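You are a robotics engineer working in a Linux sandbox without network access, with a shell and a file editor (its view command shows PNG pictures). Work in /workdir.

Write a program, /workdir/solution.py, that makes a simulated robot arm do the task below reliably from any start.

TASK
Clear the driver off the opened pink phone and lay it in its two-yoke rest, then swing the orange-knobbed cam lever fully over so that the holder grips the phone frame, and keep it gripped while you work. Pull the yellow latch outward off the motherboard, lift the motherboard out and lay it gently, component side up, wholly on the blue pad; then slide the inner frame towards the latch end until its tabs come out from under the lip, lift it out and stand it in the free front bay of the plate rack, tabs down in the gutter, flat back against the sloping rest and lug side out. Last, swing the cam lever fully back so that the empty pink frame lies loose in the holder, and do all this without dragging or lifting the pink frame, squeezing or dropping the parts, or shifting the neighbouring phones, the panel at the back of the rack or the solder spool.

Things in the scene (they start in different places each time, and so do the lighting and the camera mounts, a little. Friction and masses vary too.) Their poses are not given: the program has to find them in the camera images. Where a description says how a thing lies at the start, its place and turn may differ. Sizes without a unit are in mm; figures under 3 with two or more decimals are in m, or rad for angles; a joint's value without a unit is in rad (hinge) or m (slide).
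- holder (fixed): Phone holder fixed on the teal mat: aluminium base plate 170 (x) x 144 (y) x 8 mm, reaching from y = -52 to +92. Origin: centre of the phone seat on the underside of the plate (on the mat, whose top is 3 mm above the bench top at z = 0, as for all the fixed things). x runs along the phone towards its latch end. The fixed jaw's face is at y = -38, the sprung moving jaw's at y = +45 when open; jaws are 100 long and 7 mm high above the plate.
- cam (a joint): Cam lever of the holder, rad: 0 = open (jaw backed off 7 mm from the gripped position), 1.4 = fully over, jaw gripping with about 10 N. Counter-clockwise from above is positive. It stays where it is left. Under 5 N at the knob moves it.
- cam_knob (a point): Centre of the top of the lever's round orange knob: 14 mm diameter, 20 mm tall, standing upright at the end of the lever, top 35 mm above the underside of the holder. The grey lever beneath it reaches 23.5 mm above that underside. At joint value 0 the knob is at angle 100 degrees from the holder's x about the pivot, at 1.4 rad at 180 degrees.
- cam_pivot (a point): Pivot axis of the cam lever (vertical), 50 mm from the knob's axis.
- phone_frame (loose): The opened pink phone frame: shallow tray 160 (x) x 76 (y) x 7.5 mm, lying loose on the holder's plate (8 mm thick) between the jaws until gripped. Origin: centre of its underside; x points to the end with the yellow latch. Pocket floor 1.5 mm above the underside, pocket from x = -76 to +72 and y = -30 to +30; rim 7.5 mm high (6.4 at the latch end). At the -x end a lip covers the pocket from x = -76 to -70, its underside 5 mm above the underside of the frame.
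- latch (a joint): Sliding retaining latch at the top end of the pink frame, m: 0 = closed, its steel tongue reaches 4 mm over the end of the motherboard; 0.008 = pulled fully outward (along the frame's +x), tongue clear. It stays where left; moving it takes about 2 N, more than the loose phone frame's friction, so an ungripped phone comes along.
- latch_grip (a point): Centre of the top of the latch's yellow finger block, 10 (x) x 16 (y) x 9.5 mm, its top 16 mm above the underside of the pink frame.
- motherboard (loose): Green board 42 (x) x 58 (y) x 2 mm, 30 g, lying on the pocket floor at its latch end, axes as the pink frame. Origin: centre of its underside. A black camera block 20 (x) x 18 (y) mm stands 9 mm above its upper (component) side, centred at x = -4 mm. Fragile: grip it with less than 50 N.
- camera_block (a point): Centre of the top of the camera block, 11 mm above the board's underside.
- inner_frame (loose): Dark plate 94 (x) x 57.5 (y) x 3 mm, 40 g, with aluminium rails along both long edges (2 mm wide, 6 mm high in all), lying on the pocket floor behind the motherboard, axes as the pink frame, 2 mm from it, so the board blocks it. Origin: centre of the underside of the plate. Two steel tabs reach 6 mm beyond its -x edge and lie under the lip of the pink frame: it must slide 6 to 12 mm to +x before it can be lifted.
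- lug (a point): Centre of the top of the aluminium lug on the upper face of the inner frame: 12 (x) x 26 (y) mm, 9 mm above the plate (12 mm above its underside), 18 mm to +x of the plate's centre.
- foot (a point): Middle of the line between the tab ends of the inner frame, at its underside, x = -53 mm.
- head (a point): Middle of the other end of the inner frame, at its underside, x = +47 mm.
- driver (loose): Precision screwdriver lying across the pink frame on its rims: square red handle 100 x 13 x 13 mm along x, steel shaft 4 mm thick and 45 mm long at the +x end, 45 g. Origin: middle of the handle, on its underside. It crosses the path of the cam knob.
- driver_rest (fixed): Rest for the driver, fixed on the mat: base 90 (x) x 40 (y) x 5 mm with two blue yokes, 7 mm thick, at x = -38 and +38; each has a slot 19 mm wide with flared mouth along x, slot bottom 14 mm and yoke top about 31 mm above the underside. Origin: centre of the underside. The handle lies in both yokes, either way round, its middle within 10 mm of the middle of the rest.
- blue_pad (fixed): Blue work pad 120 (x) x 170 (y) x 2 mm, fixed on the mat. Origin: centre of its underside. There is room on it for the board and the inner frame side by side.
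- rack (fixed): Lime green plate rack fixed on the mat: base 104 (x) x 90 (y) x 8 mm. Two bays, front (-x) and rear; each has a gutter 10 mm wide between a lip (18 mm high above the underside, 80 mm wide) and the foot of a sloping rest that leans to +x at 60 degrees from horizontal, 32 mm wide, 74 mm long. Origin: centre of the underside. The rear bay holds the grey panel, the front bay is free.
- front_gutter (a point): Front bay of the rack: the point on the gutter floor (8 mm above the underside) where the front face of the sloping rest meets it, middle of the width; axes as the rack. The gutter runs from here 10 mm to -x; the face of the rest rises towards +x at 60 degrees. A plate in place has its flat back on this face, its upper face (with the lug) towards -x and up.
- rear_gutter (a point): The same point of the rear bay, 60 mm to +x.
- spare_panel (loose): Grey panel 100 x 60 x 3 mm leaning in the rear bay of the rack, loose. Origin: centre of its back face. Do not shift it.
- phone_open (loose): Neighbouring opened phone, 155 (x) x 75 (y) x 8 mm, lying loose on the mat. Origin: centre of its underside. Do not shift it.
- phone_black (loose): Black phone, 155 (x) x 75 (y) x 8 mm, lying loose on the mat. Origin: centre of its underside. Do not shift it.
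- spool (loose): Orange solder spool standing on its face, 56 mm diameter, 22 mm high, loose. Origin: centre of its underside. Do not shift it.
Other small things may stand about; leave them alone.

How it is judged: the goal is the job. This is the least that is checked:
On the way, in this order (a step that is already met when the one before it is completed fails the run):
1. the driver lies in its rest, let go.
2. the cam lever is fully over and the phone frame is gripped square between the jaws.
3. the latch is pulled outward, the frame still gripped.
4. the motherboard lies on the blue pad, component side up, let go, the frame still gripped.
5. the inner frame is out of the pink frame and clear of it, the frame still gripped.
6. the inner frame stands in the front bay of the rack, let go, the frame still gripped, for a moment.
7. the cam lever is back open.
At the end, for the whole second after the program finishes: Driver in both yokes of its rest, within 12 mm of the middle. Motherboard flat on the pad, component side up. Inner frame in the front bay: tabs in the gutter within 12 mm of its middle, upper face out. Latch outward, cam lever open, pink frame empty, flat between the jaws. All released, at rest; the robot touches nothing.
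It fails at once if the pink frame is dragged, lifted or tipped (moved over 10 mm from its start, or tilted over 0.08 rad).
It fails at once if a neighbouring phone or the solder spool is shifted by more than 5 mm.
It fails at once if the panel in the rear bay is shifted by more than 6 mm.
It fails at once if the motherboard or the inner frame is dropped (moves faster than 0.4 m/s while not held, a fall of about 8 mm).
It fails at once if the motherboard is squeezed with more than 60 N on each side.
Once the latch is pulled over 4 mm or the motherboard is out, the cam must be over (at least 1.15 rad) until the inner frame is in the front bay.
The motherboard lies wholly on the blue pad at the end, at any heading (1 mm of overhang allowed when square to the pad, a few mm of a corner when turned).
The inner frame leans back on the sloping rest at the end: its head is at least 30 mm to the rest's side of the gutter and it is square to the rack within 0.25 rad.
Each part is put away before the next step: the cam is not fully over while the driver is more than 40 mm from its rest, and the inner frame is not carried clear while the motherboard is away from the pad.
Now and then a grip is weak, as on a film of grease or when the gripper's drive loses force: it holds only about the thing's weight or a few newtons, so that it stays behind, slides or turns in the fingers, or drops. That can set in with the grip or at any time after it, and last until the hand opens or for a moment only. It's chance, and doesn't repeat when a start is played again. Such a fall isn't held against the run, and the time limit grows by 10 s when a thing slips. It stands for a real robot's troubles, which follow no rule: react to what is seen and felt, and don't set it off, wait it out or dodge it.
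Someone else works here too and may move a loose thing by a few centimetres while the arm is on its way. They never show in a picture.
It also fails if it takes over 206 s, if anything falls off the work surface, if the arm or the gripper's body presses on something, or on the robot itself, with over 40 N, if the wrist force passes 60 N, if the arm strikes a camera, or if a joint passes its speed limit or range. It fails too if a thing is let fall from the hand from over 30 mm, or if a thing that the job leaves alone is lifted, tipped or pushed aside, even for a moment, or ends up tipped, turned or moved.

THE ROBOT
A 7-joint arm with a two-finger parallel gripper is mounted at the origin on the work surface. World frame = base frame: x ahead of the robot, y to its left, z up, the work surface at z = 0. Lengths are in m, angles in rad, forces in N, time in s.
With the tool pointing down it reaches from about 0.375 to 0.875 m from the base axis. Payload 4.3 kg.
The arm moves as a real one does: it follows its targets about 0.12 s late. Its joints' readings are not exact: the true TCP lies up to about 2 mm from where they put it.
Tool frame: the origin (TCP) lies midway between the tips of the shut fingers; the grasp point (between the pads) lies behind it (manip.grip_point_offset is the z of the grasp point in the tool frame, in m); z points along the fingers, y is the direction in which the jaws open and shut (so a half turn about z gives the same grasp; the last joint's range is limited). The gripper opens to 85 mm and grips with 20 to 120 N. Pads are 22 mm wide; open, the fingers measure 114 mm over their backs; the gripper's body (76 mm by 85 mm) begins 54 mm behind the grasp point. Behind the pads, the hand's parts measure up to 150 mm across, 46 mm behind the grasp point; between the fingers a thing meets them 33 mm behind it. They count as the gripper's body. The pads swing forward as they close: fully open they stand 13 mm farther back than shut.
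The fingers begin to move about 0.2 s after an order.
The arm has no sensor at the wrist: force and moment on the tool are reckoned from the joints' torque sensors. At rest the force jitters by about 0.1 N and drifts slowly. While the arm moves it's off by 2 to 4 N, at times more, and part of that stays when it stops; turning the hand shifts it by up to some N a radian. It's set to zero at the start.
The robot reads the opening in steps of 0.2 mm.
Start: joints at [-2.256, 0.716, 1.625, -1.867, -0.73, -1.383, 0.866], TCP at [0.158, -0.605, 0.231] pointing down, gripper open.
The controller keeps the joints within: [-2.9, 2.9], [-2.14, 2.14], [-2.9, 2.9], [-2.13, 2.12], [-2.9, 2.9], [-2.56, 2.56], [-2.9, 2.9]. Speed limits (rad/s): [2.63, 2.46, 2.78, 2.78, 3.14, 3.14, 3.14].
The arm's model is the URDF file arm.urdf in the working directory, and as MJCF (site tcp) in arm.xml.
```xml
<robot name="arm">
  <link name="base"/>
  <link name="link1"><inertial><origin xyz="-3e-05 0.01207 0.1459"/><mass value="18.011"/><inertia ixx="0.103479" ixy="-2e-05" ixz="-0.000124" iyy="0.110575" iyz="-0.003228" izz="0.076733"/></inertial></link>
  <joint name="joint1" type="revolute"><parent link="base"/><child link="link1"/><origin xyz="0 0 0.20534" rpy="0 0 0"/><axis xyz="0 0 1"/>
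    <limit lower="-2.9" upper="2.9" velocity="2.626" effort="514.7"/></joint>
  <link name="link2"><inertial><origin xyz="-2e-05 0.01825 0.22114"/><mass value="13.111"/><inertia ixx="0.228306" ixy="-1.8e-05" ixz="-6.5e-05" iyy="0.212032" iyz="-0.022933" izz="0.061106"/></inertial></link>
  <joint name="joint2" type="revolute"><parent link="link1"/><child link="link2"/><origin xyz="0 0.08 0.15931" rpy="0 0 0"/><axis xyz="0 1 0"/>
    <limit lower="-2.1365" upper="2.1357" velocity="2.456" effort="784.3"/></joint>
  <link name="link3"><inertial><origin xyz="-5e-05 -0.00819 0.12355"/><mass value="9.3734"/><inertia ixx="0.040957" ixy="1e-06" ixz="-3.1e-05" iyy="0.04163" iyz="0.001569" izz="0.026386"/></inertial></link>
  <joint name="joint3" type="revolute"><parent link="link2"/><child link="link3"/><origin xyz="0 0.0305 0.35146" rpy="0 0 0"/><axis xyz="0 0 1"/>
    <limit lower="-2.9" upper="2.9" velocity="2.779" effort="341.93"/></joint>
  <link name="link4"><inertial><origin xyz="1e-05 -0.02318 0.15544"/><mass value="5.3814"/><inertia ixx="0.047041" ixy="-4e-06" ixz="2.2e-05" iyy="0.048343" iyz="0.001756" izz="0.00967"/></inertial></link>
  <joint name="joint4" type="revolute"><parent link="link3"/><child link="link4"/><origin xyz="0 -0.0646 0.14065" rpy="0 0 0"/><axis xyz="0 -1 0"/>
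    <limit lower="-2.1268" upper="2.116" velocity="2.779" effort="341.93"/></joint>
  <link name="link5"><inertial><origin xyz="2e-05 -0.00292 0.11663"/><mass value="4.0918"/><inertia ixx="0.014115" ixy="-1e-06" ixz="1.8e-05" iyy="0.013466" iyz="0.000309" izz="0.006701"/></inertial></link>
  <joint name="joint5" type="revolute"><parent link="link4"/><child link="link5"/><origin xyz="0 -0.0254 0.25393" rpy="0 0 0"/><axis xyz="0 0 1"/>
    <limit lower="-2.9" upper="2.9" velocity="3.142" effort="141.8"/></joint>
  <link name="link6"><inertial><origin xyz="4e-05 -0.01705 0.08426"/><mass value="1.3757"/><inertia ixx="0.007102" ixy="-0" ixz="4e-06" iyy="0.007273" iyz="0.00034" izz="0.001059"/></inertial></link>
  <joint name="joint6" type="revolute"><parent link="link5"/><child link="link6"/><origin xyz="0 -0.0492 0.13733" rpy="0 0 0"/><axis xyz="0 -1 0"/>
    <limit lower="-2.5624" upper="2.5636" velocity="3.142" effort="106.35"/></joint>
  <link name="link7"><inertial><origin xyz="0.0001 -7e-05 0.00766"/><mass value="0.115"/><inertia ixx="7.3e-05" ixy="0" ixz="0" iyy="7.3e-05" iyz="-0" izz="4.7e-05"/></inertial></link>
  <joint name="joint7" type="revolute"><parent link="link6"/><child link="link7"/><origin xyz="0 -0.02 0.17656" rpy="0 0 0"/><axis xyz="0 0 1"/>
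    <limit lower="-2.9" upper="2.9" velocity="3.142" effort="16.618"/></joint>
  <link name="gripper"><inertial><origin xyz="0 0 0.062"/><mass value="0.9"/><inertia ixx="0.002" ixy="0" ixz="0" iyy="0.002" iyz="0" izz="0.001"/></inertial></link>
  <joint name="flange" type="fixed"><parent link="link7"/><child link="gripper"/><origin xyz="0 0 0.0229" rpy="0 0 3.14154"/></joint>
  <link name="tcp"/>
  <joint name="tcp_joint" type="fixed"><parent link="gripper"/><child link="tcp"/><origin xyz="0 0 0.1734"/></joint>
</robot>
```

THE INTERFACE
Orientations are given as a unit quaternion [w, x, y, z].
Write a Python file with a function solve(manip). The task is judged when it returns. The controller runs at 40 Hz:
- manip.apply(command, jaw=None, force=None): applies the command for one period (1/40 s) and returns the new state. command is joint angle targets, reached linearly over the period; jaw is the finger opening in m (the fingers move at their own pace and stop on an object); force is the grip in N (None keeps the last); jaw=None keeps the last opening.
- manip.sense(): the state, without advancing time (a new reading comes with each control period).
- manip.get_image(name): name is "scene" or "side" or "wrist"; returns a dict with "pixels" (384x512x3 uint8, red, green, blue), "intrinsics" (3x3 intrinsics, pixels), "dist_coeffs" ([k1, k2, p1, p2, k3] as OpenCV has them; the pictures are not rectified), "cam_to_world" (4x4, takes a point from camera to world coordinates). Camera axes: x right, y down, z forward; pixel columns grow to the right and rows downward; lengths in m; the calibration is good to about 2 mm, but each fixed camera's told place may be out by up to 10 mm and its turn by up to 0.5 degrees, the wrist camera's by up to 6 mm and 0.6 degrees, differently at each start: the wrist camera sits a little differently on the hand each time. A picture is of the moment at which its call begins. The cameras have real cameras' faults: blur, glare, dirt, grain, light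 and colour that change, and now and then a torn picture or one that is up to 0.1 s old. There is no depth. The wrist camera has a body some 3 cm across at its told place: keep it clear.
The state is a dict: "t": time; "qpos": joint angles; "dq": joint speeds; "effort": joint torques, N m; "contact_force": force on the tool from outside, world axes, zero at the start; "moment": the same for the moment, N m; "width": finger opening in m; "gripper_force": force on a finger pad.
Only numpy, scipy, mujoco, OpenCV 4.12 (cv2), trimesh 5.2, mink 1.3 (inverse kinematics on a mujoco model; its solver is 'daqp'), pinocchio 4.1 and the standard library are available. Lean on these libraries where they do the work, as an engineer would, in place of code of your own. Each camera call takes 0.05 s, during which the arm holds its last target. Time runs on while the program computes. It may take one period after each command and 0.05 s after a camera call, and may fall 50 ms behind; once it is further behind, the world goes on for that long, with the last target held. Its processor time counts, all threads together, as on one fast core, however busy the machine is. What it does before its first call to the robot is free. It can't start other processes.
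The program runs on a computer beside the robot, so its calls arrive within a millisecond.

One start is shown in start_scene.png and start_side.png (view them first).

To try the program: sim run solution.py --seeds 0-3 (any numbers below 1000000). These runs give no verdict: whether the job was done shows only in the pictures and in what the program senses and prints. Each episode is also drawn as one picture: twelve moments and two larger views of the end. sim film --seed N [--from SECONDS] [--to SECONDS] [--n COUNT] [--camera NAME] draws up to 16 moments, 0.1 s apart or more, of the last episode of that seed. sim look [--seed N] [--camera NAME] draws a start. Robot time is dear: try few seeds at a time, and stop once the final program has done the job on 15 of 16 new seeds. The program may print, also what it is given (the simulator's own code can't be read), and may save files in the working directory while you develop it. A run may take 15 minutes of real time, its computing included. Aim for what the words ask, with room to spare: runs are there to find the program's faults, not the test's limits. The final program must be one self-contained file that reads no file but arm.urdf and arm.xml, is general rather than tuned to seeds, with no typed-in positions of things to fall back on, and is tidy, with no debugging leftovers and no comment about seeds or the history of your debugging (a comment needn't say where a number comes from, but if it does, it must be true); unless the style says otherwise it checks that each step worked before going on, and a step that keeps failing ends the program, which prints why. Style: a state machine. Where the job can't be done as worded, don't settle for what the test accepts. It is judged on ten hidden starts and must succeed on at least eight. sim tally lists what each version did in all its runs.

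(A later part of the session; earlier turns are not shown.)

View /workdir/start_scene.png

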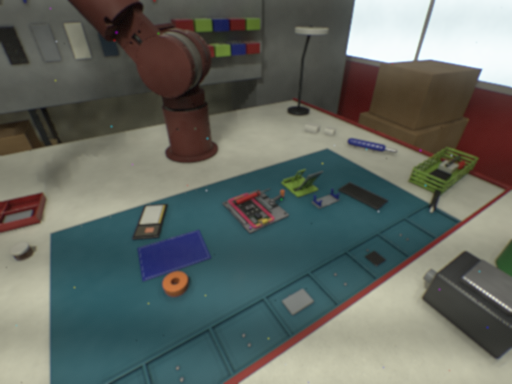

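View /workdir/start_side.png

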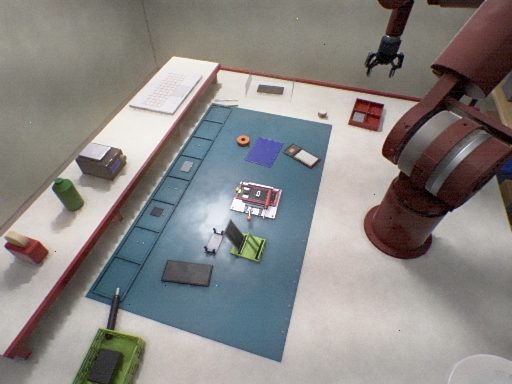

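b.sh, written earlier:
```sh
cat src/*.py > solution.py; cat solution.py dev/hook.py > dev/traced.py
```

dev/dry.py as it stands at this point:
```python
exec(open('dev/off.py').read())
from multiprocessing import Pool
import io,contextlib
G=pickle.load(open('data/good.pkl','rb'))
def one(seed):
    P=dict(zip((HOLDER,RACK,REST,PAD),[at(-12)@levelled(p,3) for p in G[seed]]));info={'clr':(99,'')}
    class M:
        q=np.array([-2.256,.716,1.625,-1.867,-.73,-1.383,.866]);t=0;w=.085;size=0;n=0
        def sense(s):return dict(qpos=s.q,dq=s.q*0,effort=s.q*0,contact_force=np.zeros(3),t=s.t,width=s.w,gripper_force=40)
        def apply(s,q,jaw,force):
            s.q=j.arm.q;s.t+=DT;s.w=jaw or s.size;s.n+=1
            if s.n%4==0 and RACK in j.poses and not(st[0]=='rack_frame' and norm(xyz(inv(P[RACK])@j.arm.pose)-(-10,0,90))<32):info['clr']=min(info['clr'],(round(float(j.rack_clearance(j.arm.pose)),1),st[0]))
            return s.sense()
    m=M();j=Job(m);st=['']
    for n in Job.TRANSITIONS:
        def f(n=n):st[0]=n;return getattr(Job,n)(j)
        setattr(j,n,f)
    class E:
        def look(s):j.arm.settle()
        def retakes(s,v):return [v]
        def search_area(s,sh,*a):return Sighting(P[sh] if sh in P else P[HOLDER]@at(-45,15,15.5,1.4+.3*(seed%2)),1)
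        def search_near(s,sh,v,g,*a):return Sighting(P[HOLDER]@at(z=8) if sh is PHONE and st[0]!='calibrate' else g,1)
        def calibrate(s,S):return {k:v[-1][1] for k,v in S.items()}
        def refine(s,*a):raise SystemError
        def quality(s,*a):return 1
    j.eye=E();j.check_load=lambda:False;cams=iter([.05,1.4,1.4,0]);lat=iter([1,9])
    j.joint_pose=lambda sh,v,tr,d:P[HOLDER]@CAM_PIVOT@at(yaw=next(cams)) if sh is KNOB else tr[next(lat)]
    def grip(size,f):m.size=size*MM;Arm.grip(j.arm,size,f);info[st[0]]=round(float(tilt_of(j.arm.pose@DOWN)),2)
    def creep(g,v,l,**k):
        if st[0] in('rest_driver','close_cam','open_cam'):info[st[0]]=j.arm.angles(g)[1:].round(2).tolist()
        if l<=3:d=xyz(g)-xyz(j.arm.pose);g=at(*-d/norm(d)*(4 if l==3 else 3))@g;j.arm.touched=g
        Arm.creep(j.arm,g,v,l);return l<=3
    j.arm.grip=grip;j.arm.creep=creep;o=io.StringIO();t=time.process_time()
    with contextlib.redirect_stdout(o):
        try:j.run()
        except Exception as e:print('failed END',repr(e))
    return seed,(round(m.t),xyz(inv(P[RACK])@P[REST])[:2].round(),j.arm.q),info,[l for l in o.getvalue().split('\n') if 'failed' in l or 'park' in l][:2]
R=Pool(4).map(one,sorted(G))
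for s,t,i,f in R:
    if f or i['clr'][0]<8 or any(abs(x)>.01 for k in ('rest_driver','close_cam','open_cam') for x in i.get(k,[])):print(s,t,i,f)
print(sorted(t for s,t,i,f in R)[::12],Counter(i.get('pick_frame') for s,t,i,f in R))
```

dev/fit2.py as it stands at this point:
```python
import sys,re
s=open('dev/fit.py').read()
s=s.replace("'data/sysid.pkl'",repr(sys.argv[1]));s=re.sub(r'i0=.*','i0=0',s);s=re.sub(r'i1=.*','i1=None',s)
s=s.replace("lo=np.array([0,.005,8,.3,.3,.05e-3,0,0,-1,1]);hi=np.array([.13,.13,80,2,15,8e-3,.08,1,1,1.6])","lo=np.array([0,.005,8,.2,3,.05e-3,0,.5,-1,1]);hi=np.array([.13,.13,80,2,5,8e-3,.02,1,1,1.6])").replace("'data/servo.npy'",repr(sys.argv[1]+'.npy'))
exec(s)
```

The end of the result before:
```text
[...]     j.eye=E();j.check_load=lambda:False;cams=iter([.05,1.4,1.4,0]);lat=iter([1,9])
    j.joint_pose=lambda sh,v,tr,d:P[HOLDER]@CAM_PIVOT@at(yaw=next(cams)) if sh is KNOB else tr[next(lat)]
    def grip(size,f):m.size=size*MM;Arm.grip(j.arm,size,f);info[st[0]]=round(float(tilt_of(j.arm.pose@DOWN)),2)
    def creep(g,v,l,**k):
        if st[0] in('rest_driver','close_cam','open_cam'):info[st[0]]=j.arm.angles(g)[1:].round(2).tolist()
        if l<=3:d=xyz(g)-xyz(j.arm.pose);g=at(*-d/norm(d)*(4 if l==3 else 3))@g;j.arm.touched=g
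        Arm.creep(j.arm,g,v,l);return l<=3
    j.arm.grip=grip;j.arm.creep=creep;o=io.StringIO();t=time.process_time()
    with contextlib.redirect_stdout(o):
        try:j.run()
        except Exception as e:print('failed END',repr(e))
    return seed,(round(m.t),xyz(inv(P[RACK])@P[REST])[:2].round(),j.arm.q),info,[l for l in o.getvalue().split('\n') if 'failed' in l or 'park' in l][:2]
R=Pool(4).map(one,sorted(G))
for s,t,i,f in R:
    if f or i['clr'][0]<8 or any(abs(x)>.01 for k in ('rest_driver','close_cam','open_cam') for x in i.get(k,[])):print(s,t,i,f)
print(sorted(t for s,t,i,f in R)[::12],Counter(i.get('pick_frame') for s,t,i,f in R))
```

```bash
cd /workdir; sh b.sh; cat dev/off.py; python - <<'P'
s=open('dev/dry.py').read()
s=s.replace("R=Pool(4).map(one,sorted(G))","import sys\nS=[int(a) for a in sys.argv[1:]]\nR=Pool(4).map(one,S or sorted(G))")
s=s.replace("    return seed,(","    if len(sys.argv)>1:print(seed,{k.name:np.r_[xyz(p)[:2],yaw_of(p)].round(2) for k,p in P.items()},o.getvalue())\n    return seed,(")
s=s.replace("sorted(t for s,t","sorted(t[0] for s,t")
open('dev/dry.py','w').write(s)
P
OMP_NUM_THREADS=1 python dev/dry.py 45 258 276 235; OMP_NUM_THREADS=1 python dev/dry.py | cut -c1-330
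```

```text
import glob,pickle,sys,time
for f in sorted(glob.glob('src/*.py')): exec(compile(open(f).read(),f,'exec'))
np.set_printoptions(precision=2,suppress=True,linewidth=220)
def draw(img,v,sh,pose,s=1):
    m=v.match(sh,pose,3);_,px,_,vis=(a[0] for a in v.outline(sh,pose[None]))
    for p in px[vis]:cv2.circle(img,tuple(int(c) for c in (p+.5)*s),1,(0,0,255),-1)
    for p in m.pixels[abs(misfit(m,pose))<1.5]:cv2.circle(img,tuple(int(c) for c in (p+.5)*s),1,(0,255,0),-1)
def sheet(I,n,f='m.png'):
    I=list(I);I+=[I[0]*0]*(-len(I)%n);cv2.imwrite(f,np.vstack([np.hstack(I[i:i+n]) for i in range(0,len(I),n)]))
45 {'holder': array([521.94,  42.72,   0.22]), 'rack': array([516.46, 274.8 ,  -0.1 ]), 'driver rest': array([621.56, 257.24,   1.55]), 'blue pad': array([ 436.68, -318.1 ,    3.08])}    0.0 s  survey
   5.0 s  calibrate
  14.4 s  measure_fixtures
  16.7 s  pick_driver
  24.3 s  rest_driver
  25.3 s  rest_driver failed: the tool cannot reach [520. 108. 125.] mm
  34.4 s  pick_driver
failed END SystemError()

276 {'holder': array([560.12,  69.69,   0.24]), 'rack': array([446.36, 240.44,   0.06]), 'driver rest': array([628.55, 273.69,   1.54]), 'blue pad': array([ 479.12, -252.45,    0.14])}    0.0 s  survey
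   5.0 s  calibrate
  14.4 s  measure_fixtures
  18.7 s  pick_driver
  25.8 s  rest_driver
  34.3 s  close_cam
  36.5 s  close_cam failed: the hand has no room to swing the lever
  37.4 s  close_cam
  38.1 s  close_cam failed: the hand has no room to swing the lever
  39.0 s  close_cam
  39.8 s  close_cam failed: the hand has no room to swing the lever
  40.7 s  close_cam
  41.4 s  close_cam failed: the hand has no room to swing the lever
  42.3 s  close_cam
failed END StopIteration()

235 {'holder': array([507.46,  31.35,  -0.1 ]), 'rack': array([ 533.2 , -205.77,   -0.05]), 'driver rest': array([ 636.85, -214.47,    1.5 ]), 'blue pad': array([528.65, 325.84,   3.09])}    0.0 s  survey
   5.0 s  calibrate
  14.2 s  measure_fixtures
  17.8 s  pick_driver
  25.5 s  rest_driver
  36.7 s  close_cam
  48.1 s  pull_latch
  57.2 s  pick_board
  62.7 s  lay_board
  71.4 s  pick_frame
  80.5 s  rack_frame
  89.5 s  recheck
  92.9 s  open_cam

258 {'holder': array([609.74, -56.87,  -0.1 ]), 'rack': array([377.48, 228.61,   0.04]), 'driver rest': array([500.08, 189.5 ,   1.66]), 'blue pad': array([ 532.24, -276.62,   -3.02])}    0.0 s  survey
   5.0 s  calibrate
  14.3 s  measure_fixtures
  17.0 s  pick_driver
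  24.2 s  rest_driver
  33.4 s  close_cam
  44.4 s  pull_latch
  53.6 s  pick_board
  59.0 s  lay_board
  67.6 s  pick_frame
  76.0 s  park_frame
  83.7 s  park_frame failed: no grasp lets the arm stand the inner frame in the rack
  84.6 s  pick_frame
  90.6 s  park_frame
  96.7 s  park_frame failed: no grasp lets the arm stand the inner frame in the rack
  97.6 s  pick_frame
 103.7 s  park_frame
 109.8 s  park_frame failed: no grasp lets the arm stand the inner frame in the rack
 110.7 s  pick_frame
 116.8 s  park_frame
 122.9 s  park_frame failed: no grasp lets the arm stand the inner frame in the rack
 123.8 s  pick_frame
 129.8 s  park_frame
 135.9 s  park_frame failed: no grasp lets the arm stand the inner frame in the rack
failed END Fault('park_frame failed 5 times, last because no grasp lets the arm stand the inner frame in the rack')

45 (38, array([106.,  -7.]), array([ 0.63,  0.7 , -0.46, -1.9 ,  0.49, -0.65, -0.13])) {'clr': (7.8, 'pick_driver'), 'pick_driver': 0.6, 'rest_driver': [-0.6, -0.0]} ['  25.3 s  rest_driver failed: the tool cannot reach [520. 108. 125.] mm', 'failed END SystemError()']
258 (137, array([121., -43.]), array([-0.33,  0.83, -0.28, -1.54,  0.28, -0.82, -0.84])) {'clr': (6.0, 'rest_driver'), 'pick_driver': 0.0, 'rest_driver': [-0.0, -0.44], 'close_cam': [0.0, -0.0], 'pick_board': 0.0, 'pick_frame': 0.0} ['  76.0 s  park_frame', '  83.7 s  park_frame failed: no grasp lets the arm stand the inner frame in the rack']
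276 (43, array([184.,  23.]), array([ 0.67,  0.69, -0.4 , -1.73,  0.35, -0.79,  0.36])) {'clr': (14.7, 'close_cam'), 'pick_driver': 0.0, 'rest_driver': [-0.0, 0.0], 'close_cam': [-0.0, -0.0]} ['  36.5 s  close_cam failed: the hand has no room to swing the lever', '  38.1 s  close_cam failed: the hand has no room to swing the lever']
235 (104, array([104.,  -3.]), array([ 0.46,  0.71, -0.43, -1.82,  0.43, -0.7 , -0.11])) {'clr': (3.7, 'rest_driver'), 'pick_driver': 0.6, 'rest_driver': [-0.46, -0.75], 'close_cam': [0.0, -0.0], 'pick_board': 0.0, 'pick_frame': 0.7, 'open_cam': [0.0, -0.0]} []
[38] Counter({None: 2, 0.0: 1, 0.7: 1})
12 (108, array([102., -87.]), array([ 0.3 ,  0.81, -0.33, -1.55,  0.32, -0.84, -0.05])) {'clr': (5.4, 'rest_driver'), 'pick_driver': 0.0, 'rest_driver': [-0.0, -0.0], 'close_cam': [0.0, -0.0], 'pick_board': 0.0, 'pick_frame': 0.7, 'open_cam': [0.0, -0.0]} []
45 (38, array([106.,  -7.]), array([ 0.63,  0.7 , -0.46, -1.9 ,  0.49, -0.65, -0.13])) {'clr': (7.8, 'pick_driver'), 'pick_driver': 0.6, 'rest_driver': [-0.6, -0.0]} ['  25.3 s  rest_driver failed: the tool cannot reach [520. 108. 125.] mm', 'failed END SystemError()']
201 (104, array([128., -15.]), array([ 0.37,  0.71, -0.42, -1.81,  0.43, -0.71, -0.39])) {'clr': (11.7, 'rest_driver'), 'pick_driver': 0.0, 'rest_driver': [-0.0, -0.44], 'close_cam': [0.25, -0.0], 'pick_board': 0.0, 'pick_frame': 0.7, 'open_cam': [0.25, -0.0]} []
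222 (105, array([ 137., -548.]), array([ 0.49,  0.84, -0.31, -1.48,  0.3 , -0.87, -0.15])) {'clr': (8.7, 'open_cam'), 'pick_driver': 0.0, 'rest_driver': [-0.0, 0.0], 'close_cam': [0.25, -0.0], 'pick_board': 0.0, 'pick_frame': 0.59, 'open_cam': [0.25, -0.0]} []
234 (104, array([113.,  15.]), array([ 0.59,  0.72, -0.42, -1.8 ,  0.42, -0.72, -0.05])) {'clr': (6.5, 'rest_driver'), 'pick_driver': 0.0, 'rest_driver': [-0.0, -0.55], 'close_cam': [0.0, -0.0], 'pick_board': 0.0, 'pick_frame': 0.7, 'open_cam': [0.0, -0.0]} []
235 (104, array([104.,  -3.]), array([ 0.46,  0.71, -0.43, -1.82,  0.43, -0.7 , -0.11])) {'clr': (3.7, 'rest_driver'), 'pick_driver': 0.6, 'rest_driver': [-0.46, -0.75], 'close_cam': [0.0, -0.0], 'pick_board': 0.0, 'pick_frame': 0.7, 'open_cam': [0.0, -0.0]} []
255 (106, array([239.,   5.]), array([ 0.55,  0.72, -0.42, -1.79,  0.42, -0.72, -0.16])) {'clr': (17.1, 'rack_frame'), 'pick_driver': 0.0, 'rest_driver': [-0.0, 0.0], 'close_cam': [0.25, -0.0], 'pick_board': 0.0, 'pick_frame': 0.75, 'open_cam': [0.25, -0.0]} []
257 (105, array([103.,   3.]), array([ 0.24,  0.78, -0.36, -1.63,  0.36, -0.8 , -0.54])) {'clr': (-0.8, 'rest_driver'), 'pick_driver': 0.0, 'rest_driver': [-0.0, -0.55], 'close_cam': [0.0, -0.0], 'pick_board': 0.0, 'pick_frame': 0.7, 'open_cam': [0.0, -0.0]} []
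258 (137, array([121., -43.]), array([-0.33,  0.83, -0.28, -1.54,  0.28, -0.82, -0.84])) {'clr': (6.0, 'rest_driver'), 'pick_driver': 0.0, 'rest_driver': [-0.0, -0.44], 'close_cam': [0.0, -0.0], 'pick_board': 0.0, 'pick_frame': 0.0} ['  76.0 s  park_frame', '  83.7 s  park_frame failed: no grasp lets the arm stand the inner fram
268 (102, array([  57., -543.]), array([ 0.62,  0.72, -0.42, -1.79,  0.42, -0.72, -0.14])) {'clr': (7.7, 'close_cam'), 'pick_driver': 0.0, 'rest_driver': [-0.0, -0.0], 'close_cam': [0.0, -0.0], 'pick_board': 0.0, 'pick_frame': 0.7, 'open_cam': [0.0, -0.0]} []
276 (43, array([184.,  23.]), array([ 0.67,  0.69, -0.4 , -1.73,  0.35, -0.79,  0.36])) {'clr': (14.7, 'close_cam'), 'pick_driver': 0.0, 'rest_driver': [-0.0, 0.0], 'close_cam': [-0.0, -0.0]} ['  36.5 s  close_cam failed: the hand has no room to swing the lever', '  38.1 s  close_cam failed: the hand has no room to swing the lev
277 (103, array([136., -76.]), array([ 0.18,  0.72, -0.42, -1.79,  0.42, -0.72, -0.33])) {'clr': (4.4, 'rest_driver'), 'pick_driver': 0.0, 'rest_driver': [-0.0, 0.0], 'close_cam': [0.0, -0.0], 'pick_board': 0.0, 'pick_frame': 0.7, 'open_cam': [0.0, -0.0]} []
290 (104, array([124.,  -6.]), array([ 0.56,  0.78, -0.36, -1.62,  0.35, -0.8 ,  0.16])) {'clr': (7.9, 'rest_driver'), 'pick_driver': 0.0, 'rest_driver': [-0.0, -0.44], 'close_cam': [0.0, -0.0], 'pick_board': 0.0, 'pick_frame': 0.7, 'open_cam': [0.0, -0.0]} []
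291 (101, array([141., -60.]), array([ 0.36,  0.71, -0.42, -1.81,  0.43, -0.71, -0.13])) {'clr': (6.5, 'rest_driver'), 'pick_driver': 0.0, 'rest_driver': [-0.0, 0.0], 'close_cam': [0.0, -0.0], 'pick_board': 0.0, 'pick_frame': 0.7, 'open_cam': [0.0, -0.0]} []
294 (106, array([123., -15.]), array([ 0.12,  0.77, -0.37, -1.65,  0.36, -0.79, -0.41])) {'clr': (6.7, 'rest_driver'), 'pick_driver': 0.0, 'rest_driver': [-0.0, -0.44], 'close_cam': [0.0, -0.0], 'pick_board': 0.0, 'pick_frame': 0.7, 'open_cam': [0.0, -0.0]} []
306 (108, array([ 230., -529.]), array([ 0.55,  0.69, -0.44, -1.87,  0.45, -0.68, -0.32])) {'clr': (-3.2, 'open_cam'), 'pick_driver': 0.0, 'rest_driver': [-0.0, -0.0], 'close_cam': [0.65, -0.0], 'pick_board': 0.0, 'pick_frame': 0.7, 'open_cam': [0.65, -0.0]} []
309 (108, array([121.,  69.]), array([ 0.36,  0.75, -0.39, -1.7 ,  0.38, -0.76, -0.3 ])) {'clr': (6.0, 'rest_driver'), 'pick_driver': 0.0, 'rest_driver': [-0.0, -0.22], 'close_cam': [0.0, -0.0], 'pick_board': 0.0, 'pick_frame': 0.7, 'open_cam': [0.0, -0.0]} []
310 (104, array([122.,  57.]), array([ 0.32,  0.74, -0.4 , -1.73,  0.39, -0.75, -0.39])) {'clr': (3.9, 'rest_driver'), 'pick_driver': 0.0, 'rest_driver': [-0.0, -0.11], 'close_cam': [0.0, -0.0], 'pick_board': 0.0, 'pick_frame': 0.7, 'open_cam': [0.0, -0.0]} []
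[38, 101, 102, 102, 103, 103, 103, 104, 105, 106] Counter({0.7: 103, 0.59: 7, 0.65: 4, None: 2, 0.75: 1, 0.0: 1})
```

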